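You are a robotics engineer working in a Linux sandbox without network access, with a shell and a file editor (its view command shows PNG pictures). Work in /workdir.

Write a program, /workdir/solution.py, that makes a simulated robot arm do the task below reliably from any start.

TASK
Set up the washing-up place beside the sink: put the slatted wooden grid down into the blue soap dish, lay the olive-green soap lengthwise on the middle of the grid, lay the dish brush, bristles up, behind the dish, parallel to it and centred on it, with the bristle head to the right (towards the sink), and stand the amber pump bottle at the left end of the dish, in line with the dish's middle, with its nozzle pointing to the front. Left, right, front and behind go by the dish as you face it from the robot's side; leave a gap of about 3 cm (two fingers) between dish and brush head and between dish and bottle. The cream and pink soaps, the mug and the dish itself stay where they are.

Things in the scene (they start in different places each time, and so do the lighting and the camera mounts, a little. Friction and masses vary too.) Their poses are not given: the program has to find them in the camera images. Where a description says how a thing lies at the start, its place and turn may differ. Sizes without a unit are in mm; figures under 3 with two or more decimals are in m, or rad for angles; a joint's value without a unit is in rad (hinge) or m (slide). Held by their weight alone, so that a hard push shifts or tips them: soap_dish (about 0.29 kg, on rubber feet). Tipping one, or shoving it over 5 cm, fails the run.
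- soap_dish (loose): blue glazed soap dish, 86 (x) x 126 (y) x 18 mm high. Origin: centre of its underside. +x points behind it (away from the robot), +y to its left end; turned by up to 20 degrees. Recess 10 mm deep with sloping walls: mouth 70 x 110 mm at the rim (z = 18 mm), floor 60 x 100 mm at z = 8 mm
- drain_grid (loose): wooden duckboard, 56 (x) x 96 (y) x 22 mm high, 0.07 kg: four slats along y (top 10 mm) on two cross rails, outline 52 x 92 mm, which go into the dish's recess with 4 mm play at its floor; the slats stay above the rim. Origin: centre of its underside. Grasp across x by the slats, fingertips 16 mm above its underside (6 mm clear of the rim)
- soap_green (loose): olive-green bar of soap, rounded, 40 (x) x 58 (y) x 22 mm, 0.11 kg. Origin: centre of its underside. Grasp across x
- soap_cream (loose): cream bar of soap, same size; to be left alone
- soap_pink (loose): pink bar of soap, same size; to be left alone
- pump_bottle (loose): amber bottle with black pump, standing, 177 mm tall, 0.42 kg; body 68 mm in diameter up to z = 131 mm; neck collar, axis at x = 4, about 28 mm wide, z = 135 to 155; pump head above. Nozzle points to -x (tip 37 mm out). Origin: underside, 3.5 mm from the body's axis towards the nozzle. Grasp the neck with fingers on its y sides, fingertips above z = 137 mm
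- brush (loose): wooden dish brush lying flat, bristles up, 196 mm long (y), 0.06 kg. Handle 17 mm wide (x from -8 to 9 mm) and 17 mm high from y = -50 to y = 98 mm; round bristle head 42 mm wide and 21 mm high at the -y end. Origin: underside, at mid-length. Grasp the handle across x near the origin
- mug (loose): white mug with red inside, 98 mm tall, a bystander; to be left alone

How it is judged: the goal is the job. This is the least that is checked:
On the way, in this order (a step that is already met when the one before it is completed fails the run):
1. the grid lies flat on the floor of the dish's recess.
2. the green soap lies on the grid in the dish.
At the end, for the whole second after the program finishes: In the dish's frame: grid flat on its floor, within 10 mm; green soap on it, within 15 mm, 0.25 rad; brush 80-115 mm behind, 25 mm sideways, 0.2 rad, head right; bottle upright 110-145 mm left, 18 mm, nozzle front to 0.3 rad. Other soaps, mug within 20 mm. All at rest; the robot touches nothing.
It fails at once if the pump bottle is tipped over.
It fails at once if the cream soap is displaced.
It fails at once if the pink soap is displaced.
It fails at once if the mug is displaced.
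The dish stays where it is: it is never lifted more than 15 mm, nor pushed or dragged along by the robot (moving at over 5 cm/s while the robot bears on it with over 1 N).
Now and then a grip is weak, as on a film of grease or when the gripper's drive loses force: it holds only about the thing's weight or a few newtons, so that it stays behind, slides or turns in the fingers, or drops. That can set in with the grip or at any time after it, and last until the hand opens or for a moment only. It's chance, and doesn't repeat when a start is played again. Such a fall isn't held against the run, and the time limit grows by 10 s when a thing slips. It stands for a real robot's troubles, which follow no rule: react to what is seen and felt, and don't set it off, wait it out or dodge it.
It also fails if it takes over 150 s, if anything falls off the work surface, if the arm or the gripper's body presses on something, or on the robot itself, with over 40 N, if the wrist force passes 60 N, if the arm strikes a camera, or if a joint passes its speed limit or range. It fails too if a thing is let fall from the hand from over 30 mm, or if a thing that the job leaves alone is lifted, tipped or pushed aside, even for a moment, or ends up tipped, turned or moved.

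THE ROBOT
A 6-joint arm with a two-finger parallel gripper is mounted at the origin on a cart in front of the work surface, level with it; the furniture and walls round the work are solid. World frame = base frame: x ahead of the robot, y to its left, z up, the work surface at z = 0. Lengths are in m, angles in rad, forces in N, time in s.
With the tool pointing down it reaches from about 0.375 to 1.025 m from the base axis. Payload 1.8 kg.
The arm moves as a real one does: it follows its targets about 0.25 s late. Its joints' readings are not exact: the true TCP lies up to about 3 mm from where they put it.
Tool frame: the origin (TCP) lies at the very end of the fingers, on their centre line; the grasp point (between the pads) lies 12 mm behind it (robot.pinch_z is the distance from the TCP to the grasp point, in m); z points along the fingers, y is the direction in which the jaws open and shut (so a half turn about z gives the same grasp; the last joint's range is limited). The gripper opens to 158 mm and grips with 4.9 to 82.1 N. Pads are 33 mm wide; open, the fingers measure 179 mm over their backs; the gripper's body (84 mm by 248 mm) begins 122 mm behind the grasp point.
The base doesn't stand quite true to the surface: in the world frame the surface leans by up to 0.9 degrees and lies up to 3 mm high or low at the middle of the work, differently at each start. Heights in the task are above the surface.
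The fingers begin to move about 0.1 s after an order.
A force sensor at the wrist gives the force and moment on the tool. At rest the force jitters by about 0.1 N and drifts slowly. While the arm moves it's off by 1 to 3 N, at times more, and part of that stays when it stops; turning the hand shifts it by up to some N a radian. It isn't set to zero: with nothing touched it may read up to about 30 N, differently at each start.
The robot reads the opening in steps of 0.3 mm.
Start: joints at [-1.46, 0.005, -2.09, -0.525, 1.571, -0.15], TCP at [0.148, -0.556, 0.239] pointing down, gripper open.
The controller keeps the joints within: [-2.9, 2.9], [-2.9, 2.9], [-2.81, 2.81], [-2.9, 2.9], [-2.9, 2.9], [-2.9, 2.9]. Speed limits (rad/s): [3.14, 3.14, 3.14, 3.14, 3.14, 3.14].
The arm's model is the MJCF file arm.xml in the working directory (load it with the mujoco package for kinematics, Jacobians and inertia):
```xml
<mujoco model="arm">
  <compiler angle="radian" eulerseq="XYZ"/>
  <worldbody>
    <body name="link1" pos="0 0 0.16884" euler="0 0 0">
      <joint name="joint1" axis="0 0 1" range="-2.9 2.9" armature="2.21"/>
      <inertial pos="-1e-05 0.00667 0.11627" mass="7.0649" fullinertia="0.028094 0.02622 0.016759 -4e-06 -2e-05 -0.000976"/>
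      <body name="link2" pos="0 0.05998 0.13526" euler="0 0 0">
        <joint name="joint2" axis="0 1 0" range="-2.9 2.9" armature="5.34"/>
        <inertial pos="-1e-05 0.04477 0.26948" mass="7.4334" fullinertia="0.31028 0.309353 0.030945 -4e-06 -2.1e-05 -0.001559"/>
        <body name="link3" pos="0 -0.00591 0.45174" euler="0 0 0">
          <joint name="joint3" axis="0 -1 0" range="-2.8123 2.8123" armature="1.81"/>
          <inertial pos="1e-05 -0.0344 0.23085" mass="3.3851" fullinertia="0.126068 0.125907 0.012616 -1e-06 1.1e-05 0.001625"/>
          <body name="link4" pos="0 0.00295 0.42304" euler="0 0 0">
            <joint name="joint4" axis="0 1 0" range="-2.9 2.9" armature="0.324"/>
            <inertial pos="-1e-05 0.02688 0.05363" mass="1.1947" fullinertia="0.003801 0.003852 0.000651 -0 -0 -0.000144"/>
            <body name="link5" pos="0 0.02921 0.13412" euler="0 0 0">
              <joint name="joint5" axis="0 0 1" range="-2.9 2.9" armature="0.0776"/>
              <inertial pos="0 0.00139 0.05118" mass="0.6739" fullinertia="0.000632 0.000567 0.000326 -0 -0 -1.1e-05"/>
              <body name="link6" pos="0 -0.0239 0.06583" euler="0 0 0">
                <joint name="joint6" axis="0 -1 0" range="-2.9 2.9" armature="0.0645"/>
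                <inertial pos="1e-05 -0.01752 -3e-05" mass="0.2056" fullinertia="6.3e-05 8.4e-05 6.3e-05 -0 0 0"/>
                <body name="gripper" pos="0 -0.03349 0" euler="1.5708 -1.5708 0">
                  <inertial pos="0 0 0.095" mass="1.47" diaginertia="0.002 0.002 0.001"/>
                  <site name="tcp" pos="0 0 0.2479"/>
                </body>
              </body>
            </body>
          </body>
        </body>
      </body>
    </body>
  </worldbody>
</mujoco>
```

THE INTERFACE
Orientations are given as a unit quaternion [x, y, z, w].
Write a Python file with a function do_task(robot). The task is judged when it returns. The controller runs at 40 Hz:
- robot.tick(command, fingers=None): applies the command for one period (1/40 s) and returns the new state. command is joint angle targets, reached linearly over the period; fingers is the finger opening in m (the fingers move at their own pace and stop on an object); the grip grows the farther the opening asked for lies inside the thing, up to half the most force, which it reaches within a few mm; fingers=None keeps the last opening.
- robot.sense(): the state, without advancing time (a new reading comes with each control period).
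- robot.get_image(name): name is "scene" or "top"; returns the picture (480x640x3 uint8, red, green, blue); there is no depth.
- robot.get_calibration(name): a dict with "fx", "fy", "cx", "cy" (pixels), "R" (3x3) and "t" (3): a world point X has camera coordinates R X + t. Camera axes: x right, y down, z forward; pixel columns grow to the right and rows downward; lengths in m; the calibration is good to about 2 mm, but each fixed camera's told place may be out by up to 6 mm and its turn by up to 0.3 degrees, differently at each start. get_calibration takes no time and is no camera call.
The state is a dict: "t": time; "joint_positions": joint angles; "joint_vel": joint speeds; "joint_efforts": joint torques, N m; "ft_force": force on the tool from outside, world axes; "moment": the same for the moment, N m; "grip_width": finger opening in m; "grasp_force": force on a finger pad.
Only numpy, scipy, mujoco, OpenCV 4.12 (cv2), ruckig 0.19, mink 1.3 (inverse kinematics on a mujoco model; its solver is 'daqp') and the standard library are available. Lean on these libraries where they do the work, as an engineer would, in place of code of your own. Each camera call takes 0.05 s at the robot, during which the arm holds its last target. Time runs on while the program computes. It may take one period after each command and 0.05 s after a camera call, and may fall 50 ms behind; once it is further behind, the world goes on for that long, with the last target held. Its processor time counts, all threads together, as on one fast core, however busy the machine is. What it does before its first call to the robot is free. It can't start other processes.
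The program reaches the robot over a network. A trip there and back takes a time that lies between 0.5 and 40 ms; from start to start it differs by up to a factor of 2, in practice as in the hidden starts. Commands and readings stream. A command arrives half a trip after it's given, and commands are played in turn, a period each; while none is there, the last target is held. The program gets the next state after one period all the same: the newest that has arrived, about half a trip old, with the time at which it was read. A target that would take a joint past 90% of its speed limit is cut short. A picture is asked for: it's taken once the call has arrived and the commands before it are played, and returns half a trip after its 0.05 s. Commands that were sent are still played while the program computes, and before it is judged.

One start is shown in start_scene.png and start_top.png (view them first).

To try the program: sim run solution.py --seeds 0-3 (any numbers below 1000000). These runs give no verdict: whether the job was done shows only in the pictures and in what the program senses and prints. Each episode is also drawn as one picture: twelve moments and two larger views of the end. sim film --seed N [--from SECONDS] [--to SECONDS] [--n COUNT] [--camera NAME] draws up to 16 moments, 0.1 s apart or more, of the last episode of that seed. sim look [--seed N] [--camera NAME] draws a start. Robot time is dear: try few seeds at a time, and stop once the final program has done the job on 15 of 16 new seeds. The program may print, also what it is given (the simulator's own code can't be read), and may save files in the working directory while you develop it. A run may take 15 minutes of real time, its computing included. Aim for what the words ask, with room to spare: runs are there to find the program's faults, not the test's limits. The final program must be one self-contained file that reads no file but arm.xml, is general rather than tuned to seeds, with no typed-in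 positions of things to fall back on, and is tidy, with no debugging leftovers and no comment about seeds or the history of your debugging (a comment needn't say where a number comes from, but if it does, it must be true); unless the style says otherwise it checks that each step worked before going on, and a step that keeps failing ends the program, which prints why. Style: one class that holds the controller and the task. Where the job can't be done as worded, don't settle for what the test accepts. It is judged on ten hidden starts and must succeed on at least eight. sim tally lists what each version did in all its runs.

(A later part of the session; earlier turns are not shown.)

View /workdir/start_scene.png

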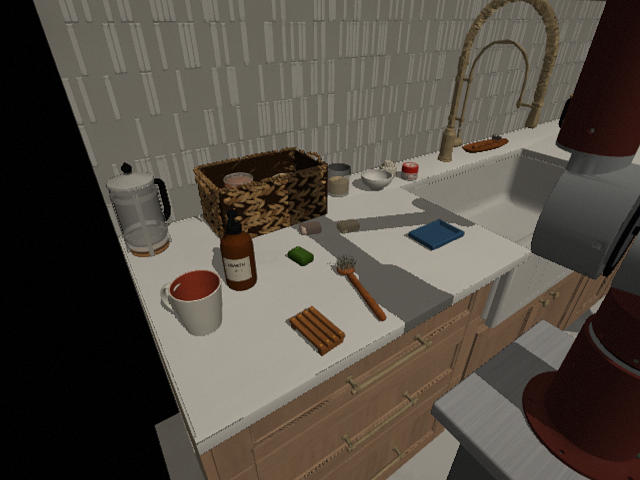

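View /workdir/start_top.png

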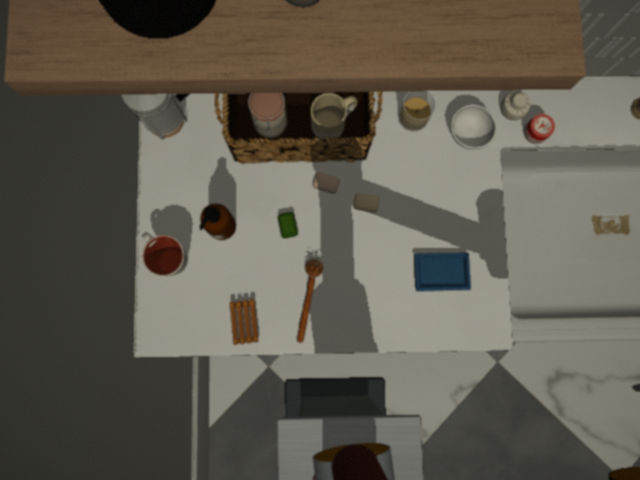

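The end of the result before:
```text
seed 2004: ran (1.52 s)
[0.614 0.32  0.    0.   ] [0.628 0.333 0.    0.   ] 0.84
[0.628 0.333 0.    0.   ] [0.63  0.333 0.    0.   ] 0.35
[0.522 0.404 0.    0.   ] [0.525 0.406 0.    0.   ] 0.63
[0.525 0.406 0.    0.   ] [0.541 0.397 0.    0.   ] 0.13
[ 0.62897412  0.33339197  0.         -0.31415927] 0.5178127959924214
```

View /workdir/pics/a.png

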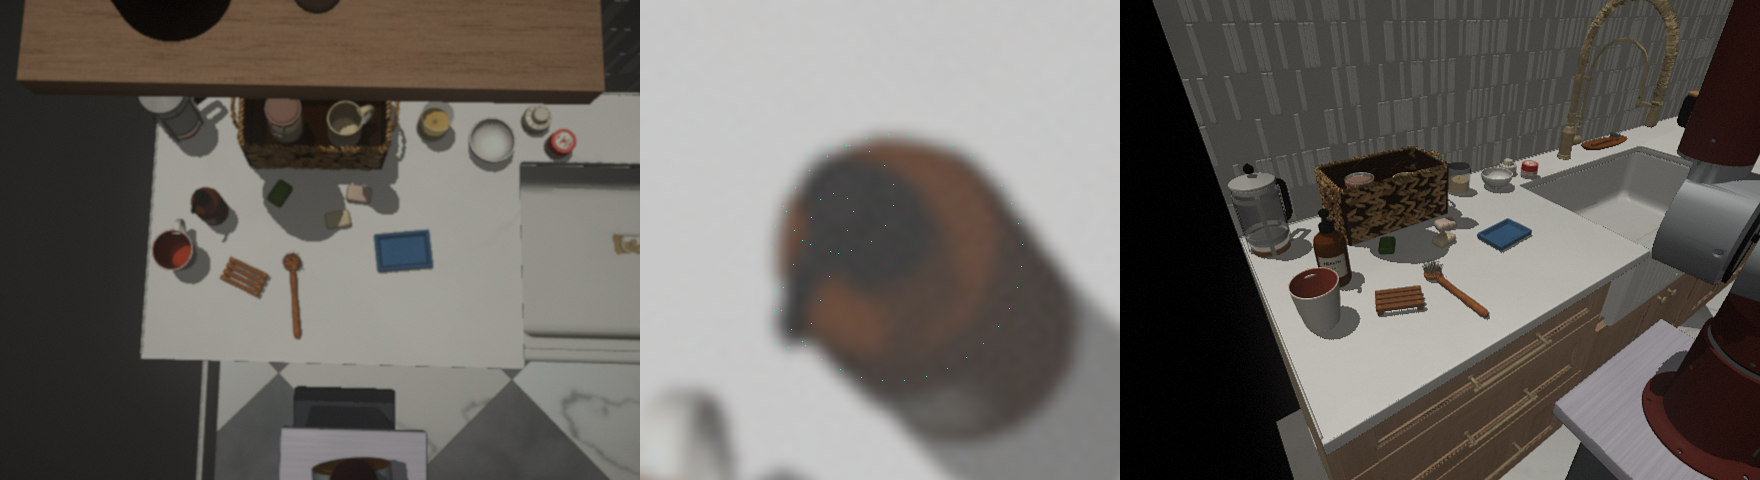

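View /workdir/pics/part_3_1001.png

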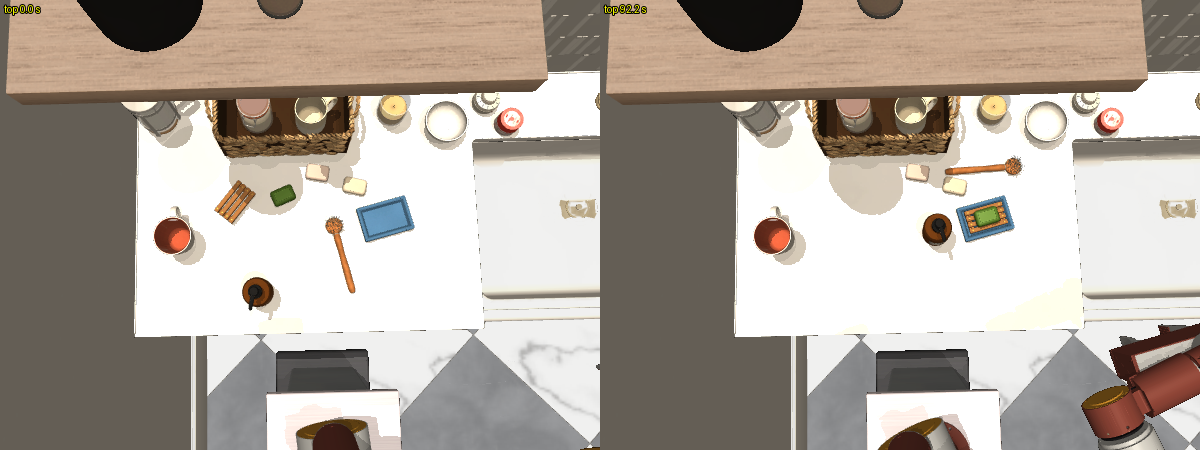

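```bash
cd /workdir && cat -n solution.py | sed -n 1,430p
```

```bash
cd /workdir && cat -n solution.py | sed -n 430,900p; cat off.py; sim tally
```

```text
     1	"""Set up the washing-up place: grid into the dish, soap on it, brush behind, bottle beside.
     2	
     3	The program first surveys the cell: it touches the counter to learn its height and lean, and
     4	watches the yellow cap on its own wrist to correct the top camera's calibration. Then it repeats
     5	look - plan - move one thing, until the picture shows everything in its place.
     6	
     7	All planning is done in the counter's frame (z = height above the counter). A thing's pose is
     8	(x, y, z, yaw), the hand's is (x, y, z, yaw, pitch, roll), with pitch about the jaws' axis.
     9	"""
    10	import contextlib
    11	import itertools
    12	from types import SimpleNamespace
    13	
    14	import cv2
    15	import mink
    16	import mujoco
    17	import numpy as np
    18	import ruckig
    19	from scipy.ndimage import gaussian_filter1d, map_coordinates
    20	from scipy.optimize import least_squares, minimize
    21	from scipy.spatial.transform import Rotation
    22	
    23	DT = 1 / 40
    24	
    25	# Shapes are unions of upright prisms with rounded corners:
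    26	# (centre x, centre y, half x, half y, corner radius, bottom, top).
    27	# The bottle's origin is taken on the axis of its body.
    28	SOAP = [(0, 0, .020, .029, .007, 0, .022)]
    29	SHAPES = {
    30	    'dish': [(0, 0, .043, .063, .002, 0, .018)],
    31	    'grid': [(0, 0, .028, .048, .002, 0, .022)],
    32	    'soap': SOAP,
    33	    'pale soap 1': SOAP,
    34	    'pale soap 2': SOAP,
    35	    'brush': [(0, .021, .0085, .077, .006, 0, .017), (0, -.077, .021, .021, .021, 0, .045)],
    36	    'bottle': [(0, 0, .034, .034, .034, 0, .131), (0, 0, .014, .014, .014, 0, .177),
    37	               (-.020, 0, .021, .005, .005, .160, .177)],
    38	    'mug': [(0, 0, .044, .044, .044, 0, .098)],
    39	}
    40	MUG_HANDLE_ZONE = [(0, 0, .075, .075, .075, 0, .090)]
    41	DISH_FLOOR = .008
    42	GAP = .030
    43	
    44	# The sides that make up the things' silhouettes, as (inset, height) pairs.
    45	DISH_SIDE = [(0, .002), (0, .017)]
    46	GRID_SIDE = [(.002, .002), (0, .014), (0, .020)]
    47	SOAP_SIDE = [(.004, 0), (0, .006), (0, .016), (.004, .022)]
    48	BRUSH_SIDE = [(.002, .003), (0, .009), (.002, .015)]
    49	BOTTLE_SIDE = [(.003, 0), (0, .006), (0, .105), (.004, .118), (.012, .129)]
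    50	NECK_SIDE = [(0, .134), (0, .153), (.005, .176)]
    51	MUG_RIM = [(.002, .097)]
    52	
    53	# Where each thing belongs, as a pose in the dish's frame, and how closely: (distance, angle).
    54	GOALS = {
    55	    'grid': (0, 0, DISH_FLOOR, 0),
    56	    'soap': (0, 0, DISH_FLOOR + .022, 0),
    57	    'brush': (.043 + GAP + .021, 0, 0, 0),
    58	    'bottle': (0, .063 + GAP + .034, 0, 0),
    59	}
    60	TOLERANCES = {'grid': (.004, .06), 'soap': (.005, .10), 'brush': (.006, .07), 'bottle': (.006, .14)}
    61	SYMMETRIC = ('grid', 'soap')
    62	SUPPORTS = {'grid': ('dish',), 'soap': ('dish', 'grid'), 'brush': (), 'bottle': ()}
    63	
    64	# Grips, the best first: (y on the thing, fingertip height, hand's yaw on the thing, width).
    65	GRIPS = {
    66	    'grid': [(0, .015, np.pi / 2, .056), (0, .015, 0, .096)],
    67	    'soap': [(0, .005, np.pi / 2, .040), (0, .005, 0, .058)],
    68	    'brush': [(along, .003, np.pi / 2, .017) for along in (-.012, -.028, .012)],
    69	    'bottle': [(0, .140, 0, .028), (0, .095, .9, .066), (0, .095, -.9, .066)],
    70	}
    71	SQUEEZE = .010    # how far inside a thing the fingers are ordered
    72	FIRM_GRIP = 15.   # N on a pad
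    73	WEIGHTS = {'grid': .7, 'soap': 1.1, 'brush': .6, 'bottle': 4.1}
    74	
    75	# The fixed cell: the area that is searched for things, and the furniture the hand must keep out of.
    76	COUNTER_X, COUNTER_Y = (.29, .78), (-.42, .47)
    77	SINK_EDGE = -.365
    78	FURNITURE = [
    79	    (.500, .780, 1.00, .300, 0, 0, 2.0),       # side wall
    80	    (.880, .105, .151, .165, 0, 0, .158),      # basket
    81	    (.880, .400, .100, .100, 0, 0, .220),      # coffee press
    82	    (.890, -.300, .115, .250, 0, 0, .110),     # crockery along the back wall
    83	    (.880, .150, .205, .450, 0, .550, .620),   # shelf
    84	]
    85	LOOK_FROM = np.array([.28, -.43])   # the arm is out of the top camera's view of the counter here
    86	
    87	# The yellow cap on the wrist, on the tool's axis.
    88	CAP_HEIGHT, CAP_RADIUS, CAP_SIDE = .346, .0285, .022
    89	
    90	MIN_CLEARANCE, GOOD_CLEARANCE = .003, .025
    91	MAX_TRIES = 5
    92	LAST_TOUCH_UP = 120.   # s; later there is no time to improve on a thing that is nearly in place
    93	
    94	
    95	def wrap(angle, period=2 * np.pi):
    96	    return (angle + period / 2) % period - period / 2
    97	
    98	
    99	def turn(xy, yaw):
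   100	    """Rotate plane vectors (last axis: x, y) by yaw."""
   101	    x, y, c, s = xy[..., 0], xy[..., 1], np.cos(yaw), np.sin(yaw)
   102	    return np.stack([c * x - s * y, s * x + c * y], -1)
   103	
   104	
   105	def compose(pose, local):
   106	    """The pose (x, y, z, yaw) of something that lies at `local` in the frame `pose`."""
   107	    local = np.asarray(local, float)
   108	    return np.r_[pose[:2] + turn(local[:2], pose[3]), pose[2:4] + local[2:4]]
   109	
   110	
   111	def hand_rotation(pose):
   112	    return Rotation.from_euler('ZYX', pose[..., 3:] + [0, 0, np.pi]).as_matrix()
   113	
   114	
   115	def outside(part, xy):
   116	    """Signed distance of plane points from a prism's outline."""
   117	    cx, cy, hx, hy, radius = part[:5]
   118	    dx, dy = np.abs(xy[..., 0] - cx) - hx + radius, np.abs(xy[..., 1] - cy) - hy + radius
   119	    return np.hypot(dx.clip(0), dy.clip(0)) + np.maximum(dx, dy).clip(None, 0) - radius
   120	
   121	
   122	def outline(parts, step):
   123	    """Points along the outline of a union of prisms, and the outward normals there."""
   124	    points, normals = [], []
   125	    for part in parts:
   126	        cx, cy, hx, hy, radius = part[:5]
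   127	        rim = []
   128	        for k, (sx, sy) in enumerate([(1, 1), (-1, 1), (-1, -1), (1, -1)]):
   129	            corner = np.array([sx * (hx - radius), sy * (hy - radius)])
   130	            following = corner * ([-1, 1] if k % 2 == 0 else [1, -1])
   131	            arc = int(radius * np.pi / 2 / step) + 1
   132	            for angle in (k + (np.arange(arc) + .5) / arc) * np.pi / 2:
   133	                rim.append((corner, [np.cos(angle), np.sin(angle)]))
   134	            side = round(np.linalg.norm(following - corner) / step)
   135	            for u in (np.arange(side) + .5) / max(side, 1):
   136	                rim.append((corner + u * (following - corner), turn(np.array([0., 1.]), k * np.pi / 2)))
   137	        for core, normal in rim:
   138	            point = core + (cx, cy) + radius * np.array(normal)
   139	            if all(outside(other, point) > -1e-6 for other in parts):
   140	                points.append(point)
   141	                normals.append(normal)
   142	    return np.array(points), np.array(normals)
   143	
   144	
   145	def lattice(*axes):
   146	    return np.stack(np.meshgrid(*axes, indexing='ij'), -1)
   147	
   148	
   149	def ramp(values, low, high):
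   150	    return np.clip((values - low) / (high - low), 0, 1).astype(np.float32)
   151	
   152	
   153	def chroma(image):
   154	    """The red, green and blue shares of each pixel, which shadows hardly change."""
   155	    return np.moveaxis(image / (image.sum(2, keepdims=True) + .02), 2, 0)
   156	
   157	
   158	class WashingUpPlace:
   159	    """The arm's controller, its vision and planning, and the task."""
   160	
   161	    def __init__(self, robot):
   162	        self.robot = robot
   163	        self.model = mujoco.MjModel.from_xml_path('arm.xml')
   164	        self.data = mujoco.MjData(self.model)
   165	        self.configuration = mink.Configuration(self.model)
   166	        self.tcp_task = mink.FrameTask('tcp', 'site', position_cost=1., orientation_cost=1.)
   167	        self.joint_limits = [mink.ConfigurationLimit(self.model)]
   168	        self.profiler = ruckig.Ruckig(1)
   169	        self.counter_R, self.counter_t = np.eye(3), np.zeros(3)
   170	        self.things, self.places, self.placed = {}, dict(GOALS), set()
   171	
   172	        self.state = robot.sense()
   173	        self.history = [self.state]
   174	        self.configuration.update(np.array(self.state['joint_positions']))
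   175	        self.pose = self.hand_pose(self.configuration.q, 0.)
   176	        self.opening = self.state['grip_width']
   177	        self.empty_force = 0.
   178	        self.told_camera = robot.get_calibration('top')
   179	        self.set_camera(np.zeros(6))
   180	
   181	    # ------------------------------------------------------------------ arm
   182	
   183	    def tcp(self, joints):
   184	        """The TCP's position and rotation in the world."""
   185	        self.data.qpos[:] = joints
   186	        mujoco.mj_kinematics(self.model, self.data)
   187	        return self.data.site_xpos[0].copy(), self.data.site_xmat[0].reshape(3, 3).copy()
   188	
   189	    def hand_pose(self, joints, near_yaw):
   190	        position, rotation = self.tcp(joints)
   191	        yaw, pitch, roll = Rotation.from_matrix(self.counter_R.T @ rotation).as_euler('ZYX')
   192	        return np.r_[self.counter_R.T @ (position - self.counter_t),
   193	                     near_yaw + wrap(yaw - near_yaw), pitch, wrap(roll - np.pi)]
   194	
   195	    def measured_pose(self, ticks_ago=0):
   196	        return self.hand_pose(self.history[-1 - ticks_ago]['joint_positions'], self.pose[3])
   197	
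   198	    def felt(self, key='ft_force', ticks=6):
   199	        """The mean of a sensor's latest readings."""
   200	        return np.mean([state[key] for state in self.history[-ticks:]], axis=0)
   201	
   202	    def step(self, pose):
   203	        """Command a hand pose and the current finger opening for one period."""
   204	        self.tcp_task.set_target(mink.SE3.from_rotation_and_translation(
   205	            mink.SO3.from_matrix(self.counter_R @ hand_rotation(pose)),
   206	            self.counter_R @ pose[:3] + self.counter_t))
   207	        for _ in range(2):
   208	            velocity = mink.solve_ik(self.configuration, [self.tcp_task], DT, 'daqp', 1e-8,
   209	                                     limits=self.joint_limits)
   210	            self.configuration.integrate_inplace(velocity, DT)
   211	        if np.linalg.norm(self.tcp_task.compute_error(self.configuration)) > .01:
   212	            raise RuntimeError(f'the hand cannot reach {pose.round(3)}')
   213	        self.pose = pose.copy()
   214	        self.state = self.robot.tick(self.configuration.q, self.opening)
   215	        self.history.append(self.state)
   216	
   217	    def hold(self, seconds):
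   218	        for _ in range(round(seconds / DT)):
   219	            self.step(self.pose)
   220	
   221	    def settle(self, within=.001):
   222	        """Wait for the arm to catch up with its target."""
   223	        for _ in range(round(1.5 / DT)):
   224	            error = self.measured_pose() - self.pose
   225	            if np.linalg.norm(error[:3]) < within and np.abs(error[3:]).max() < 12 * within:
   226	                return
   227	            self.step(self.pose)
   228	
   229	    def move(self, goal, speed=.45, alarm=None):
   230	        """Move the hand in a straight line. Stops and returns False if alarm() comes true."""
   231	        start, change = self.pose, goal - self.pose
   232	        way = np.linalg.norm(change[:3])
   233	        length = max(way, .6 * way + .23 * abs(change[3]), .6 * np.abs(change[4:]).max())
   234	        if length < 1e-5:
   235	            return True
   236	        request, profile = ruckig.InputParameter(1), ruckig.Trajectory(1)
   237	        request.target_position = [length]
   238	        request.max_velocity, request.max_acceleration, request.max_jerk = [speed], [3 * speed], [20 * speed]
   239	        self.profiler.calculate(request, profile)
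   240	        for time in np.arange(DT, profile.duration + DT, DT):
   241	            self.step(start + change * profile.at_time(min(time, profile.duration))[0][0] / length)
   242	            if alarm and alarm():
   243	                return False
   244	            # A jump in the force is a collision, unless the hand is rising from a contact.
   245	            earlier = self.history[max(-12, -len(self.history))]['ft_force']
   246	            if change[2] < 1e-3 and np.linalg.norm(self.felt(ticks=2) - earlier) > 18:
   247	                self.step(self.measured_pose(8))
   248	                self.hold(.5)
   249	                raise RuntimeError('the hand ran into something')
   250	        return True
   251	
   252	    def raised(self, height, pose=None):
   253	        """The given (or the commanded) hand pose at another height."""
   254	        pose = (self.pose if pose is None else pose).copy()
   255	        pose[2] = height
   256	        return pose
   257	
   258	    def lower(self, height, force, slow_from):
   259	        """Creep down to a height; stop on feeling a force and return the height it was felt at."""
   260	        free = self.felt()[2]
   261	        for _ in range(round(8 / DT)):
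   262	            speed = .010 if self.pose[2] < slow_from else .022
   263	            self.step(self.raised(max(height, self.pose[2] - speed * DT)))
   264	            here = self.measured_pose()[2]
   265	            if self.state['ft_force'][2] - free > force:
   266	                self.step(self.raised(here + .002))
   267	                self.hold(.1)
   268	                self.step(self.raised(here + .0003))
   269	                return here
   270	            if here < height + .0007:
   271	                break
   272	        return None
   273	
   274	    def set_fingers(self, opening, speed=.06):
   275	        for between in np.linspace(self.opening, opening, int(abs(opening - self.opening) / speed / DT) + 2):
   276	            self.opening = between
   277	            self.step(self.pose)
   278	        self.hold(.3)
   279	
   280	    # --------------------------------------------------------------- vision
   281	
   282	    def set_camera(self, correction):
   283	        """Express the top camera, shifted and turned by a correction, in the counter's frame."""
   284	        told = self.told_camera
   285	        rotation = np.array(told['R']) @ Rotation.from_rotvec(correction[3:]).as_matrix()
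   286	        centre = correction[:3] - np.array(told['R']).T @ told['t']
   287	        self.camera_R = rotation @ self.counter_R
   288	        self.camera_at = self.counter_R.T @ (centre - self.counter_t)
   289	
   290	    def pixels(self, xy, z):
   291	        points = np.concatenate([xy, np.broadcast_to(z, xy.shape[:-1])[..., None]], -1)
   292	        seen, told = (points - self.camera_at) @ self.camera_R.T, self.told_camera
   293	        return seen[..., :2] / seen[..., 2:] * [told['fx'], told['fy']] + [told['cx'], told['cy']]
   294	
   295	    def sample(self, image, xy, z):
   296	        """The values of a one-channel image at points in space."""
   297	        uv = self.pixels(xy, z)
   298	        return map_coordinates(image, [uv[..., 1], uv[..., 0]], order=1, mode='nearest')
   299	
   300	    def picture(self, frames):
   301	        """The top picture, averaged against noise and scaled so that the counter is white."""
   302	        image = np.mean([self.robot.get_image('top') for _ in range(frames)], axis=0, dtype=np.float32)
   303	        uv = self.pixels(lattice(np.arange(*COUNTER_X, .01), np.arange(*COUNTER_Y, .01)), 0.).astype(int)
   304	        colours = image[uv[..., 1], uv[..., 0]].reshape(-1, 3)
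   305	        return image / np.median(colours[colours.sum(1) >= np.median(colours.sum(1))], axis=0)
   306	
   307	    def blank(self, image, parts, pose, grow=.004):
   308	        """Clear the image where the given prisms appear."""
   309	        for part in parts:
   310	            points, normals = outline([part], .02)
   311	            xy = pose[:2] + turn(points + grow * normals, pose[3])
   312	            uv = np.vstack([self.pixels(xy, pose[2] + z) for z in part[5:]])
   313	            cv2.fillConvexPoly(image, cv2.convexHull(uv.round().astype(np.int32)), 0)
   314	
   315	    def search(self, image, parts, z, yaws):
   316	        """The best coarse match of a shape on the counter: its pose and its contrast."""
   317	        cell, ring = .004, .010
   318	        xy = lattice(np.arange(*COUNTER_X, cell), np.arange(*COUNTER_Y, cell))
   319	        plan_view = self.sample(image, xy, z)
   320	        reach = int((np.linalg.norm(outline(parts, .02)[0], axis=1).max() + ring) / cell) + 1
   321	        offsets = lattice(*2 * [np.arange(-reach, reach + 1) * cell])
   322	        best = None, -np.inf
   323	        for yaw in yaws:
   324	            distance = np.min([outside(part, turn(offsets, -yaw)) for part in parts], axis=0)
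   325	            inner = ramp(-distance, -cell / 2, cell / 2)
   326	            around = ramp(-distance, -ring - cell / 2, -ring + cell / 2) - inner
   327	            score = cv2.filter2D(plan_view, -1, inner / inner.sum() - around / around.sum(),
   328	                                 borderType=cv2.BORDER_CONSTANT)
   329	            peak = np.unravel_index(score.argmax(), score.shape)
   330	            if score[peak] > best[1]:
   331	                best = np.r_[xy[peak], 0, yaw], score[peak]
   332	        return best
   333	
   334	    def fit_outline(self, image, parts, pose, section):
   335	        """Slide and turn a shape until its silhouette lies on the image's edges.
   336	
   337	        `section` lists (inset, height) pairs of the shape's side. Returns pose and edge contrast.
   338	        """
   339	        points, normals = outline(parts, .003)
   340	        inset, height = np.array(section).T
   341	        lean = (pose[:2] - self.camera_at[:2]) / (self.camera_at[2] - pose[2] - height.max())
   342	        outermost = np.argmax(np.outer(turn(normals, pose[3]) @ lean, height) - inset, axis=1)
   343	        points, z = points - inset[outermost, None] * normals, pose[2] + height[outermost]
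   344	        is_round = parts[0][2] == parts[0][3]
   345	        per_metre = 0 if is_round else 1 / np.linalg.norm(points, axis=1).max()
   346	
   347	        def mismatch(x, band):
   348	            """x: shift in x and y, turn (as a length at the tip), and swelling of the blurred mask."""
   349	            across = x[3] + band * np.array([-1, -.5, .5, 1])
   350	            xy = turn(points + np.multiply.outer(across, normals), pose[3] + x[2] * per_metre)
   351	            edge = self.sample(image, pose[:2] + x[:2] + xy, z).mean(1) @ [.5, .5, -.5, -.5]
   352	            return (x[3] / .02) ** 2 - edge
   353	
   354	        x = np.zeros(4)
   355	        for band in (.008, .004):
   356	            fit = minimize(mismatch, x, args=(band,), method='Nelder-Mead', options=dict(
   357	                initial_simplex=x + np.vstack([np.zeros(4), np.eye(4) * band / 2]), xatol=1e-4, fatol=1., maxfev=250))
   358	            x = fit.x
   359	        return pose + [x[0], x[1], 0, x[2] * per_metre], -fit.fun
   360	
   361	    def find_bottle(self, image):
   362	        """The bottle's pose, and how clearly it shows: the darkest amber spot with a neck and a nozzle."""
   363	        red, _, blue = chroma(image)
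   364	        brightest = image.max(2)
   365	        dark, amber = ramp(-brightest, -.8, 0), ramp(red - blue, .08, .2)
   366	        body = np.maximum(amber, ramp(-brightest, -.45, -.3))
   367	        black = ramp(blue - red - .8 * brightest, -.9, -.1)
   368	        for mask in (dark, amber):
   369	            self.blank(mask, FURNITURE[1:4], np.zeros(4))
   370	        xy = lattice(np.arange(*COUNTER_X, .004), np.arange(*COUNTER_Y, .004))
   371	        dark, amber = (cv2.GaussianBlur(self.sample(mask, xy, .14), (0, 0), 4) for mask in (dark, amber))
   372	        score = (dark * ramp(amber, .02, .12))[8:-8, 24:-12]   # the wall and the sink are dark too
   373	        xy = xy[8:-8, 24:-12]
   374	
   375	        yaws = np.radians(np.arange(-180, 180, 1.5))
   376	        nozzles = turn(lattice(np.linspace(-.038, -.017, 12), [-.006, 0, .006]), yaws[:, None, None])
   377	        candidates = []
   378	        for _ in range(2):
   379	            pose = np.r_[xy[np.unravel_index(score.argmax(), score.shape)], 0, 0]
   380	            score[np.linalg.norm(xy - pose[:2], axis=2) < .06] = 0
   381	            pose, body_contrast = self.fit_outline(body, SHAPES['bottle'][:1], pose, BOTTLE_SIDE)
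   382	            neck, neck_contrast = self.fit_outline(black, SHAPES['bottle'][1:2], pose, NECK_SIDE)
   383	            pose = (pose + neck) / 2
   384	            left, middle, right = self.sample(black, pose[:2] + nozzles,
   385	                                              np.linspace(.170, .175, 12)[:, None]).transpose(2, 0, 1)
   386	            ridge = gaussian_filter1d((middle - np.maximum(left, right)).clip(-.3, .3).mean(1), 2, mode='wrap')
   387	            pose[3] = yaws[ridge.argmax()]
   388	            candidates.append((pose, min(body_contrast, 1.5 * neck_contrast, 4 * ridge.max())))
   389	        return max(candidates, key=lambda candidate: candidate[1])
   390	
   391	    def support_height(self, name, xy):
   392	        """The height of what lies under a point, of the things that `name` can lie on."""
   393	        height = 0.
   394	        for support in SUPPORTS.get(name, ()):
   395	            pose = self.things[support]
   396	            if outside(SHAPES[support][0], turn(xy - pose[:2], -pose[3])) < 0:
   397	                height = DISH_FLOOR if support == 'dish' else pose[2] + SHAPES[support][0][6]
   398	        return height
   399	
   400	    def find_things(self, image, bystanders=False):
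   401	        """Update the poses of the things from a top picture."""
   402	        def note(name, pose, contrast, least):
   403	            if contrast < least:
   404	                raise RuntimeError(f'cannot make out the {name} in the top picture')
   405	            self.things[name] = pose
   406	
   407	        def find(name, mask, section, yaws, least):
   408	            pose, _ = self.search(mask, SHAPES[name], np.mean(section, axis=0)[1], np.radians(yaws))
   409	            pose[2] = self.support_height(name, pose[:2])
   410	            note(name, *self.fit_outline(mask, SHAPES[name], pose, section), least)
   411	
   412	        red, green, blue = chroma(image)
   413	        blues, warm, pale = ramp(blue - red, .02, .18), ramp(red - blue, .09, .26), ramp(red - blue, 0, .25)
   414	        greens = ramp(2 * green - red - blue, .1, .3) * (1 - blues)
   415	        for mask in (warm, pale):
   416	            self.blank(mask, FURNITURE[1:4], np.zeros(4))
   417	
   418	        note('bottle', *self.find_bottle(image), .15)
   419	        self.blank(warm, SHAPES['bottle'], self.things['bottle'], .002)
   420	        if bystanders:
   421	            find('mug', warm, MUG_RIM, [0], .3)
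   422	        self.blank(warm, SHAPES['mug'], self.things['mug'], 0)
   423	        find('dish', blues, DISH_SIDE, range(-40, 41, 8), .3)
   424	        find('grid', np.maximum(warm, greens), GRID_SIDE, range(0, 180, 8), .2)
   425	        find('soap', greens, SOAP_SIDE, range(0, 180, 15), .2)
   426	        find('brush', warm * (1 - greens), BRUSH_SIDE, range(0, 360, 5), .2)
   427	        if bystanders:
   428	            # Shadows are tinted like the pale soaps, but are darker.
   429	            pale *= ramp(image[..., 0], 0, 1)
   430	            for name in ('mug', 'bottle', 'grid', 'soap', 'brush'):
```

```text
   430	            for name in ('mug', 'bottle', 'grid', 'soap', 'brush'):
   431	                self.blank(pale, SHAPES[name], self.things[name], .008)
   432	            for name in ('pale soap 1', 'pale soap 2'):
   433	                find(name, pale, SOAP_SIDE, range(0, 180, 15), .02)
   434	                self.blank(pale, SOAP, self.things[name], .008)
   435	
   436	    def sight_cap(self):
   437	        """Where the joints put the wrist's cap in the world, and the pixel it is seen at."""
   438	        self.settle()
   439	        image = self.picture(1)
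   440	        self.hold(2 * DT)
   441	        position, rotation = self.tcp(self.state['joint_positions'])
   442	        cap = position - CAP_HEIGHT * rotation[:, 2]
   443	        red, green, blue = chroma(image)
   444	        pose, disc = np.r_[cap, 0], [(0, 0, CAP_RADIUS, CAP_RADIUS, CAP_RADIUS)]
   445	        for _ in range(2):
   446	            pose, contrast = self.fit_outline(ramp(green - blue, .08, .24), disc, pose, [(0, 0), (0, -CAP_SIDE)])
   447	        return [(cap, self.pixels(pose[:2], pose[2]))] if contrast > .4 else []
   448	
   449	    # ------------------------------------------------------------- planning
   450	
   451	    @staticmethod
   452	    def hand_points(opening):
   453	        """Points on the hand's lower and outer surfaces, in the tool frame."""
   454	        across, half = np.linspace(-.0165, .0165, 4), opening / 2
   455	        finger = [(0, 0), (.011, 0), (.011, .025), (.012, .050), (0, .050), (.021, .075), (.021, .100), (.043, .128)]
   456	        points = [(x, side * (half + out), -up) for x in across for side in (-1, 1) for out, up in finger]
   457	        points += [(x, y, -.138) for x in (-.028, 0, .028) for y in np.linspace(-.124, .124, 13)]
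   458	        points += [(x, y, -.245) for x in (-.028, .028) for y in (-.124, .124)]
   459	        points += [(x, y, -.127) for x in (-.045, -.066) for y in (-.016, .016)]
   460	        points += [(.036 * np.cos(a), .036 * np.sin(a), -CAP_HEIGHT) for a in np.arange(8) * np.pi / 4]
   461	        return np.array(points)
   462	
   463	    @staticmethod
   464	    def load_points(name, thing, hand):
   465	        """Points on the surface of a thing held with the hand at a pose, in the tool frame."""
   466	        points = [np.r_[thing[:2] + turn(point, thing[3]), thing[2] + z]
   467	                  for part in SHAPES[name] for point in [np.array(part[:2]), *outline([part], .016)[0]]
   468	                  for z in part[5:]]
   469	        return (np.array(points) - hand[:3]) @ hand_rotation(hand)
   470	
   471	    @staticmethod
   472	    def distances(points, poses, obstacles):
   473	        """For each hand pose, how far points of the tool frame stay from (parts, pose) obstacles."""
   474	        world = poses[:, None, :3] + points @ hand_rotation(poses).transpose(0, 2, 1)
   475	        least = np.full(len(poses), np.inf)
   476	        for parts, pose in obstacles:
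   477	            xy, z = turn(world[..., :2] - pose[:2], -pose[3]), world[..., 2] - pose[2]
   478	            for part in parts:
   479	                vertical = z - part[6] if part[5] == 0 else np.maximum(z - part[6], part[5] - z)
   480	                least = np.minimum(least, np.maximum(outside(part, xy), vertical).min(1))
   481	        return least
   482	
   483	    def obstacles(self, without=()):
   484	        return [(FURNITURE, np.zeros(4))] + [
   485	            (SHAPES[name], pose) for name, pose in self.things.items() if name not in without]
   486	
   487	    @staticmethod
   488	    def within_reach(poses):
   489	        """Whether the wrist keeps clear of the shoulder, and the last joint within its range."""
   490	        wrist = poses[:, :3] - .305 * hand_rotation(poses)[..., 2]
   491	        radius = np.hypot(wrist[:, 0], wrist[:, 1])
   492	        last_joint = np.arctan2(wrist[:, 1], wrist[:, 0]) - .086 / radius - poses[:, 3]
   493	        from_shoulder = np.hypot(radius - .2, wrist[:, 2] - .304)   # of the fourth joint
   494	        return (radius > .34) & (from_shoulder > .165) & (np.abs(last_joint) < 2.65)
   495	
   496	    def risks(self, poses, opening, without=(), load=None):
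   497	        """For each hand pose, a cost of being near things: infinite if it collides or is out of reach."""
   498	        points = self.hand_points(opening) if load is None else np.vstack([self.hand_points(opening), load])
   499	        clearance = self.distances(points, poses, self.obstacles(without))
   500	        doubtful = self.distances(points, poses, [(MUG_HANDLE_ZONE, self.things['mug'])])
   501	        cost = (1 - ramp(clearance, 0, GOOD_CLEARANCE)) ** 2 + (1 - ramp(doubtful, -.03, .01)) ** 2
   502	        if load is not None:
   503	            # A load that is dropped should not come down on a soap that has to stay where it is.
   504	            columns = [([SOAP[0][:6] + (1.,)], self.things[f'pale soap {k}']) for k in (1, 2)]
   505	            cost += .3 * (1 - ramp(self.distances(load, poses, columns), 0, GOOD_CLEARANCE))
   506	        return np.where((clearance > MIN_CLEARANCE) & self.within_reach(poses), cost, np.inf)
   507	
   508	    def route(self, start, goal, opening, heights, without=(), load=None):
   509	        """Waypoints up from `start`, level past the obstacles, and down to `goal`; None if none exist.
   510	
   511	        `heights` maps the heights to try to their extra costs. The things in `without` are
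   512	        ignored on the way up and down; the first of them, if there is a load, is the load itself.
   513	        """
   514	        def leg(a, b, ignored, carried=load):
   515	            length = max(np.linalg.norm(b[:3] - a[:3]), .12 * abs(b[3] - a[3]), .001)
   516	            return 6 * length * self.risks(np.linspace(a, b, int(length / .012) + 2), opening, ignored, carried).mean()
   517	
   518	        vias = lattice(np.arange(.38, .67, .04), np.arange(-.32, .37, .045)).reshape(-1, 2)
   519	        there, onward = np.linalg.norm(vias - start[:2], axis=1), np.linalg.norm(vias - goal[:2], axis=1)
   520	        detours = [(np.linalg.norm(goal[:2] - start[:2]), None, 0)]
   521	        detours += [(a + b + .15, via, a / (a + b)) for via, a, b in zip(vias, there, onward)]
   522	        options = []
   523	        for height, extra in heights.items():
   524	            top, over = self.raised(height, start), self.raised(height, goal)
   525	            vertical = extra + .5 * (abs(height - start[2]) + abs(height - goal[2]))
   526	            leaving = leg(start, top, without, None)   # a load may rise from beside anything
   527	            if load is None and height >= start[2]:
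   528	                leaving = min(leaving, 1.)   # straight up is the way out of any tight spot
   529	            vertical += leaving + leg(over, goal, without)
   530	            options += [(vertical + length, top, over, via, share) for length, via, share in detours]
   531	
   532	        best, best_cost = None, 50.
   533	        for tried, (cost, top, over, via, share) in enumerate(sorted(options, key=lambda option: option[0])):
   534	            if cost >= best_cost or tried > (100 if best else 300):
   535	                break
   536	            level = [top, over] if via is None else [top, np.r_[via, (top + share * (over - top))[2:]], over]
   537	            for a, b in zip(level, level[1:]):
   538	                cost += leg(a, b, () if load is None else without[:1]) if cost < best_cost else 0
   539	            if cost < best_cost:
   540	                best, best_cost = level + [goal], cost
   541	        return best
   542	
   543	    def empty_route(self, start, goal, opening, without=()):
   544	        return self.route(start, goal, opening, {.085: 0, .120: 0, .145: 0, .200: 0}, without)
   545	
   546	    def room_around(self, name, poses, without):
   547	        """How far a thing would be from the others at each of these poses."""
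   548	        body = self.load_points(name, np.zeros(4), np.zeros(6))
   549	        return self.distances(body, np.pad(poses, [(0, 0), (0, 2)]), self.obstacles(without))
   550	
   551	    def grip_options(self, name, target):
   552	        """Ways to take a thing and to set it down at a target without collision, the best first."""
   553	        thing, ignored, options = self.things[name], (name, *SUPPORTS[name]), []
   554	        under_soap = name == 'grid' and self.things['soap'][2] > DISH_FLOOR
   555	        if under_soap or self.room_around(name, target[None], ignored)[0] < MIN_CLEARANCE:
   556	            return []
   557	        period = np.pi if name in SYMMETRIC else 2 * np.pi
   558	        swings = wrap(target[3] - thing[3], period) + np.array([0, -period, period])
   559	        pitches = [0] if name == 'bottle' else [0, -.2, .2, -.4, .4, -.55, .55]
   560	        pitch, flip, swing = lattice(pitches, [-np.pi, 0, np.pi], swings).reshape(-1, 3).T
   561	
   562	        for rank, (along, tips, across, width) in enumerate(GRIPS[name]):
   563	            x, y, z, yaw = compose(thing, [0, along, tips, across])
   564	            if thing[2] == DISH_FLOOR:
   565	                z = max(z, .0225)   # the fingertips have to stay above the dish's rim
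   566	            picks = np.column_stack(np.broadcast_arrays(x, y, z + .0165 * np.abs(np.sin(pitch)),
   567	                                                        wrap(yaw) + flip, pitch, 0))
   568	            places = picks + np.column_stack(np.broadcast_arrays(0, 0, target[2] - thing[2], swing, 0, 0))
   569	            places[:, :2] = target[:2] + turn(np.array([0, along]), thing[3] + swing)
   570	            opening = width + (.044 if name == 'bottle' else .020)
   571	            costs = .5 * min(rank, 1) + 1.2 * np.abs(pitch) + .03 * np.abs(picks[:, 3]) + .1 * np.abs(swing)
   572	            usable = np.flatnonzero(self.within_reach(picks) & self.within_reach(places))
   573	            if len(usable):
   574	                costs[usable] += self.risks(picks[usable], opening, (name,))
   575	                costs[usable] += self.risks(places[usable], opening, ignored)
   576	            options += [SimpleNamespace(name=name, cost=costs[k], pick=picks[k], place=places[k], width=width,
   577	                                        opening=opening, ignored=ignored) for k in usable if costs[k] < np.inf]
   578	        return sorted(options, key=lambda option: option.cost)
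   579	
   580	    def add_routes(self, plan):
   581	        """Complete a grip option with the ways to the thing and with it; False if there are none."""
   582	        plan.approach = self.empty_route(self.pose, plan.pick, plan.opening, plan.ignored)
   583	        # The bottle is carried just clear of the counter if it can be, as it would topple after a fall.
   584	        lifts = {.014: 0, .040: .8} if plan.name == 'bottle' else {.050: 0, .072: .2, .115: .5}
   585	        heights = {plan.pick[2] - self.things[plan.name][2] + lift: extra for lift, extra in lifts.items()}
   586	        load = self.load_points(plan.name, self.things[plan.name], plan.pick)
   587	        plan.carry = plan.approach and self.route(plan.pick, plan.place, plan.width, heights, plan.ignored, load)
   588	        return bool(plan.carry)
   589	
   590	    def goal(self, name):
   591	        return compose(self.things['dish'], self.places[name])
   592	
   593	    def choose_place(self, name, others):
   594	        """If something that has to stay lies in a thing's place, take the nearest free one and say so.
   595	
   596	        `others` are the things that will have been moved away by then.
   597	        """
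   598	        dish, asked = self.things['dish'], self.goal(name)
   599	        if self.room_around(name, asked[None], others)[0] > .005:
   600	            return
   601	        turns = np.linspace(-.2, .2, 11) if name == 'brush' else [0]
   602	        shifts = lattice(np.linspace(-.05, .05, 51), np.linspace(-.04, .04, 21), [0], turns).reshape(-1, 4)
   603	        local = shifts + GOALS[name]
   604	        poses = np.c_[dish[:2] + turn(local[:, :2], dish[3]), dish[2:] + local[:, 2:]]
   605	        room = self.room_around(name, poses, others)
   606	        scales = [.014, .022, 1, .17] if name == 'brush' else [.012, .014, 1, 1]
   607	        costs = np.linalg.norm(shifts / scales, 4, axis=1) + 150 * (.006 - room).clip(0)
   608	        usable = np.flatnonzero((room > MIN_CLEARANCE) & (poses[:, 1] > min(asked[1], SINK_EDGE + .05) - .001))
   609	        for k in usable[np.argsort(costs[usable])][:200]:
   610	            for along, tips, across, width in GRIPS[name]:
   611	                hand = np.r_[compose(poses[k], [0, along, tips, across]), 0, 0]
   612	                hand[3] = wrap(hand[3], np.pi)
   613	                if self.risks(hand[None], width + .02, others)[0] < np.inf:
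   614	                    self.places[name] = local[k]
   615	                    print(f'the {name} cannot go where asked, as something that has to stay is in the way: it goes '
   616	                          f'{1000 * shifts[k, 0]:+.0f} mm behind, {1000 * shifts[k, 1]:+.0f} mm left and '
   617	                          f'{shifts[k, 3]:+.2f} rad turned from there')
   618	                    return
   619	        raise RuntimeError(f'there is no free place for the {name} near the dish')
   620	
   621	    def offset(self, name):
   622	        """A thing's shift from its place, along the dish's axes, and its turn."""
   623	        pose, goal = self.things[name], self.goal(name)
   624	        return turn(pose[:2] - goal[:2], -goal[3]), wrap(pose[3] - goal[3], np.pi if name in SYMMETRIC else 2 * np.pi)
   625	
   626	    def misplacement(self, name):
   627	        """How far a thing is from its place, in multiples of its tolerance."""
   628	        offset, angle = map(np.abs, self.offset(name))
   629	        if name == 'grid':   # it lies flat only if all its corners are over the floor of the recess
   630	            offset += angle * np.array([.046, .026])
   631	        return max(offset.max() / TOLERANCES[name][0], angle / TOLERANCES[name][1])
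   632	
   633	    def free_spots(self, room, extra_obstacles=()):
   634	        """Points on the counter with at least `room` around them."""
   635	        spots = lattice(np.arange(.39, .65, .02), np.arange(-.32, .35, .02)).reshape(-1, 2)
   636	        obstacles = self.obstacles() + [(MUG_HANDLE_ZONE, self.things['mug']), *extra_obstacles]
   637	        return spots[self.distances(np.zeros((1, 3)), np.pad(spots, [(0, 0), (0, 4)]), obstacles) > room]
   638	
   639	    @contextlib.contextmanager
   640	    def supposing(self, name, pose):
   641	        actual, self.things[name] = self.things[name], pose
   642	        yield
   643	        self.things[name] = actual
   644	
   645	    def first_moves(self, pending, thorough=False):
   646	        """For the pending things that can go to their places now: (cost of all the rest, grip options)."""
< truncated lines 218-246 >
...ts[np.argsort(np.linalg.norm(spots - thing[:2], axis=1))[:60:15]]:
   676	                aside = np.r_[spot, 0, thing[3]]
   677	                for plan in self.grip_options(name, aside)[:1]:
   678	                    with self.supposing(name, aside):
   679	                        helps = self.direct_move(pending)
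   680	                    if helps and self.add_routes(plan):
   681	                        return plan
   682	        return None
   683	
   684	    # ----------------------------------------------------------------- task
   685	
   686	    def travel(self, spot, yaw, opening, without=()):
   687	        """Take the empty, upright hand to above a spot, at whichever height the way is free."""
   688	        waypoints = self.empty_route(self.pose, np.r_[spot, .12, yaw, 0, 0], opening, without)
   689	        if not waypoints:
   690	            raise RuntimeError(f'there is no free way to {np.round(spot, 3)}')
   691	        self.follow(waypoints[:-1], opening)
   692	
   693	    def follow(self, waypoints, opening):
   694	        """Follow waypoints with the empty hand, changing the opening only once it is up."""
   695	        self.move(waypoints[0], .3)
   696	        self.opening = opening
   697	        for waypoint in waypoints[1:]:
   698	            self.move(waypoint)
   699	
   700	    def survey(self):
   701	        """Touch the counter at three far-apart spots, and calibrate the top camera on the way."""
   702	        spots = self.free_spots(.05)
   703	        spots = spots[spots[:, 0] < .62]
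   704	        corners = spots[cv2.convexHull(spots.astype(np.float32), returnPoints=False)[:, 0]]
   705	        triangle = max(itertools.combinations(corners, 3), key=lambda c: abs(np.linalg.det(c[1:] - c[0])))
   706	        touches, sightings = [], []
   707	        for spot in sorted(triangle, key=lambda spot: spot[1]):
   708	            poses = np.array([[*spot, .002, yaw, 0, 0] for yaw in np.linspace(-1.5, 1.5, 13)])
   709	            pose = poses[np.argmin(self.risks(poses, .05) + .02 * np.abs(poses[:, 3] - self.pose[3]))]
   710	            self.travel(spot, pose[3], .002)
   711	            self.move(self.raised(max(self.pose[2], .145)), .3)
   712	            sightings += self.sight_cap()
   713	            self.move(self.raised(.018), .25)
   714	            sightings += self.sight_cap()
   715	            height = self.lower(-.018, 2.5, .011)
   716	            if height is None:
   717	                raise RuntimeError('the hand did not feel the counter')
   718	            touches.append([*spot, height])
   719	            self.move(self.raised(.085), .3)
   720	        if len(sightings) < 3:
   721	            raise RuntimeError('cannot make out the wrist in the top picture')
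   722	
   723	        def residuals(correction):
   724	            self.set_camera(correction)
   725	            misses = [(self.pixels(cap[:2], cap[2]) - pixel) / .4 for cap, pixel in sightings]
   726	            return np.r_[np.ravel(misses), correction[:3] / .0035, correction[3:] / .0025]
   727	
   728	        correction = least_squares(residuals, np.zeros(6), x_scale=.003, loss='soft_l1', f_scale=2).x
   729	        touches = np.array(touches)
   730	        slope_x, slope_y, level = np.linalg.solve(np.c_[touches[:, :2], np.ones(3)], touches[:, 2])
   731	        if np.hypot(slope_x, slope_y) > .035:
   732	            raise RuntimeError('the touches on the counter do not fit a level surface')
   733	        self.counter_R = Rotation.from_rotvec([slope_y, -slope_x, 0]).as_matrix()
   734	        self.counter_t = np.array([0, 0, level])
   735	        self.pose = self.hand_pose(self.configuration.q, self.pose[3])
   736	        self.set_camera(correction)
   737	
   738	    def is_lost(self, plan):
   739	        """Whether the fingers have closed on nothing."""
   740	        return self.state['grip_width'] < plan.width - SQUEEZE + .002
   741	
   742	    def weight_in_hand(self):
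   743	        """The extra load on the wrist since just before the grip."""
   744	        return self.empty_force - self.felt()[2]
   745	
   746	    def slip_alarm(self, plan):
   747	        """A test for the load having left the hand or met something, going by how it feels now."""
   748	        width, force, moment = self.state['grip_width'], self.felt(), self.felt('moment')
   749	
   750	        def slipped():
   751	            nonlocal moment
   752	            if self.is_lost(plan) or np.linalg.norm(self.felt(ticks=3) - force) > 8:
   753	                return True
   754	            if plan.name != 'bottle':
   755	                return False
   756	            # The bottle is heavy enough to be felt sliding down and dragging on the counter.
   757	            moment = moment + .03 * (self.state['moment'] - moment)
   758	            return (abs(self.state['grip_width'] - width) > .003 or self.felt('grasp_force', 2) < FIRM_GRIP
   759	                    or self.felt(ticks=5)[2] - force[2] > 2.5
   760	                    or np.linalg.norm((self.felt('moment', 3) - moment)[:2]) > .3)
   761	        return slipped
   762	
   763	    def descend(self, height, speed):
   764	        """Move down briskly; stop and return False on coming down on something."""
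   765	        free = self.felt()[2]
   766	        if self.move(self.raised(height), speed, lambda: self.state['ft_force'][2] - free > 5):
   767	            return True
   768	        self.step(self.raised(self.measured_pose()[2] + .003))
   769	        self.hold(.3)
   770	        return False
   771	
   772	    def grasp(self, plan):
   773	        """Go to a thing and close on it. Returns what went wrong, or None."""
   774	        self.follow(plan.approach[:-1], plan.opening)
   775	        self.settle(.004)
   776	        self.move(self.raised(min(self.pose[2], plan.pick[2] + .028)), .25)
   777	        self.settle(.002)
   778	        if not self.descend(plan.pick[2], .05) and self.pose[2] > plan.pick[2] + .014:
   779	            return 'the fingers came down on something'
   780	        self.settle()
   781	        self.hold(.15)
   782	        self.empty_force = self.felt()[2]
   783	        for _ in range(3):
   784	            self.set_fingers(plan.width - SQUEEZE)
   785	            if abs(self.state['grip_width'] - plan.width) > .006:
   786	                return f'the fingers closed to {1000 * self.state["grip_width"]:.0f} mm'
   787	            if self.felt('grasp_force', 3) > FIRM_GRIP:
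   788	                return None
   789	            print(f'{plan.name}: the grip is weak')
   790	            self.set_fingers(plan.opening)
   791	        return 'no firm grip'
   792	
   793	    def set_down(self, plan, height):
   794	        """Lower the load until it is felt to rest; `height` is the hand's when it should."""
   795	        self.settle(.003)
   796	        if plan.name == 'bottle' and self.weight_in_hand() < .3 * WEIGHTS['bottle']:
   797	            return
   798	        if self.pose[2] > height + .022 and not self.is_lost(plan):
   799	            self.descend(height + .022, .06)
   800	            self.settle()
   801	        if not self.is_lost(plan):
   802	            self.lower(height - .003, WEIGHTS[plan.name] + 2, height + .005)
   803	
   804	    def carry(self, plan):
   805	        """Lift the gripped thing, carry it and set it down. Returns what went wrong, or None."""
   806	        bottle = plan.name == 'bottle'
   807	        on_counter = plan.pick[2] - self.things[plan.name][2]
   808	        top, *level, place = plan.carry
   809	        self.move(top, .05 if bottle else .15)
   810	        self.settle(.002)
   811	        self.hold(.15)
   812	        if self.is_lost(plan):
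   813	            return 'it stayed behind'
   814	        if bottle and self.weight_in_hand() < .55 * WEIGHTS['bottle']:
   815	            self.set_down(plan, on_counter)
   816	            return 'its weight is not in the hand'
   817	
   818	        slipped = self.slip_alarm(plan)
   819	        for waypoint in level:
   820	            if not self.move(waypoint, .10 if bottle else .25, slipped):
   821	                before = self.measured_pose(4)
   822	                self.step(np.r_[before[:2], self.pose[2], before[3], self.pose[4:]])
   823	                self.hold(.3)
   824	                self.set_down(plan, on_counter)
   825	                return 'it slipped on the way'
   826	        self.set_down(plan, place[2])
   827	        return 'it fell from the hand' if self.is_lost(plan) else None
   828	
   829	    def transfer(self, plan):
   830	        """Move a thing as planned, then take the arm out of the camera's view."""
   831	        trouble = self.grasp(plan) or self.carry(plan)
   832	        if trouble:
   833	            print(f'{plan.name}: {trouble}')
   834	        self.hold(.1)
   835	        self.set_fingers(plan.opening)
   836	        # Until the next look, the thing is taken to be under the hand.
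   837	        self.things[plan.name] = np.r_[self.pose[:2], 0, self.things[plan.name][3] + self.pose[3] - plan.pick[3]]
   838	        self.travel(LOOK_FROM, np.clip(self.pose[3], -2.4, .8), plan.opening, plan.ignored)
   839	
   840	    def pending(self):
   841	        """The things still to be moved. Those that are nearly in place wait until the others are."""
   842	        off = {name: self.misplacement(name) for name in GOALS}
   843	        self.placed = {name for name in GOALS if off[name] <= (1.5 if name in self.placed else 1)}
   844	        if 'grid' not in self.placed:
   845	            self.placed.discard('soap')
   846	        unplaced = [name for name in GOALS if name not in self.placed]
   847	        urgent = [name for name in unplaced if off[name] > 2 or 'grid' in unplaced]
   848	        return urgent or (unplaced if self.state['t'] < LAST_TOUCH_UP else [])
   849	
   850	    def run(self):
   851	        image = self.picture(2)
   852	        self.find_things(image, bystanders=True)
   853	        self.survey()
   854	        self.find_things(image, bystanders=True)
   855	        self.choose_place('brush', tuple(GOALS))
   856	        with self.supposing('brush', self.goal('brush')):
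   857	            self.choose_place('bottle', ('grid', 'soap', 'bottle'))
   858	        start, tries = dict(self.things), dict.fromkeys(GOALS, 0)
   859	        while pending := self.pending():
   860	            plan = self.direct_move(pending) or self.clearing_move(pending)
   861	            if not plan:
   862	                raise RuntimeError(f'there is no room to move the {" or the ".join(pending)}')
   863	            tries[plan.name] += 1
   864	            if tries[plan.name] > MAX_TRIES:
   865	                raise RuntimeError(f'the {plan.name} is not in its place after {MAX_TRIES} tries')
   866	            self.transfer(plan)
   867	            self.hold(.4)
   868	            image = self.picture(2)
   869	            self.find_things(image)
   870	        self.report(image, start)
   871	
   872	    def report(self, image, start):
   873	        """Print how the last picture shows the things, and how far those that should stay have moved."""
   874	        for name in GOALS:
   875	            (x, y), angle = self.offset(name)
   876	            print(f'{name}: seen {1000 * x:+.1f} mm, {1000 * y:+.1f} mm, {angle:+.2f} rad from its place')
   877	        self.find_things(image, bystanders=True)
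   878	        now = np.array([pose[:2] for name, pose in self.things.items() if name not in GOALS])
   879	        shifts = {name: np.linalg.norm(now - pose[:2], axis=1).min()
   880	                  for name, pose in start.items() if name not in GOALS}
   881	        print('seen to have moved:', ', '.join(f'{name} {1000 * shift:.1f} mm' for name, shift in shifts.items()))
   882	
   883	
   884	def do_task(robot):
   885	    try:
   886	        WashingUpPlace(robot).run()
   887	    except RuntimeError as reason:
   888	        print(f'stopped: {reason}')
import pickle,numpy as np,cv2,time,sys,glob
import solution as S
class Fake:
    def __init__(s,d): s.d=d;s.k=0
    def sense(s): return s.d['s']
    def get_calibration(s,n): return s.d[n+'_cal']
    def get_image(s,n): s.k+=1;return s.d[n][s.k%2]
def load(i):
    d=pickle.load(open(f'data/s{i}.pkl','rb'));w=S.WashingUpPlace(Fake(d));return d,w
def draw(w,im,k=2.5):
    o=cv2.resize((np.clip(im*.7,0,1)**.7*255).astype('u1'),None,fx=k,fy=k,interpolation=cv2.INTER_CUBIC)
    for n,p in w.things.items():
        for part in S.SHAPES[n]:
            pts=p[:2]+S.turn(S.outline([part],.006)[0],p[3])
            z=min(part[6],.02) if n=='brush' else .105 if part[6]==.131 else part[6]-.003
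            for u in (w.pixels(pts,p[2]+z)+.5)*k-.5: o[int(round(u[1]))%o.shape[0],int(round(u[0]))%o.shape[1]]=(255,0,255) if n!='bottle' else (0,255,255)
    return o
if __name__=='__main__':
    t=[]
    for i in range(24):
        d,w=load(i);im=w.picture(2);fo=w.fit_outline;cs=[]
        def f(*a):
            r=fo(*a);cs.append(round(float(r[1]),2));return r
        w.fit_outline=f
        t0=time.process_time()
        try:w.find_things(im,True)
        except RuntimeError as e: print(e)
        print(i,round(time.process_time()-t0,2),cs,np.round(w.find_bottle(im)[1],2),w.things['bottle'].round(3))
        t.append(draw(w,im,2)[280:760,240:1060])
    for j in range(3):cv2.imwrite(f'pics/o{j}.png',np.vstack([np.hstack(t[8*j+2*r:8*j+2*r+2]) for r in range(4)])[...,::-1])
version 1, cap.py: 2 runs, on seeds 0-1; peak wrist force 2 N, highest fall 0 mm, largest shift of a thing to be left alone 0 mm
version 2, cap.py: 25 runs, on seeds 2-23,1001,1003,2004; peak wrist force 2 N, highest fall 0 mm, largest shift of a thing to be left alone 0 mm
version 3, ex1.py: 1 runs, on seeds 1; peak wrist force 37 N, highest fall 0 mm, largest shift of a thing to be left alone 0 mm
version 4, dev.py: 2 runs, on seeds 1-2; peak wrist force 23 N, highest fall 0 mm, largest shift of a thing to be left alone 0 mm
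version 5, dev.py: 4 runs, on seeds 10,18,21,23; peak wrist force 21 N, highest fall 0 mm, largest shift of a thing to be left alone 1 mm
version 6, devA.py: 2 runs, on seeds 3,6; peak wrist force 21 N, highest fall 21 mm, largest shift of a thing to be left alone 0 mm
version 7, devB.py: 2 runs, on seeds 7,14; peak wrist force 22 N, highest fall 57 mm, largest shift of a thing to be left alone 2 mm
version 8, devA.py: 2 runs, on seeds 5,12; peak wrist force 22 N, highest fall 5 mm, largest shift of a thing to be left alone 0 mm
version 9, devB.py: 1 runs, on seeds 14; peak wrist force 22 N, highest fall 7 mm, largest shift of a thing to be left alone 0 mm
version 10, solution.py: 4 runs, on seeds 1000-1003; peak wrist force 23 N, highest fall 0 mm, largest shift of a thing to be left alone 0 mm
version 11, solution.py as it stands: 8 runs, on seeds 1001,2000-2006; peak wrist force 27 N, highest fall 0 mm, largest shift of a thing to be left alone 0 mm
```

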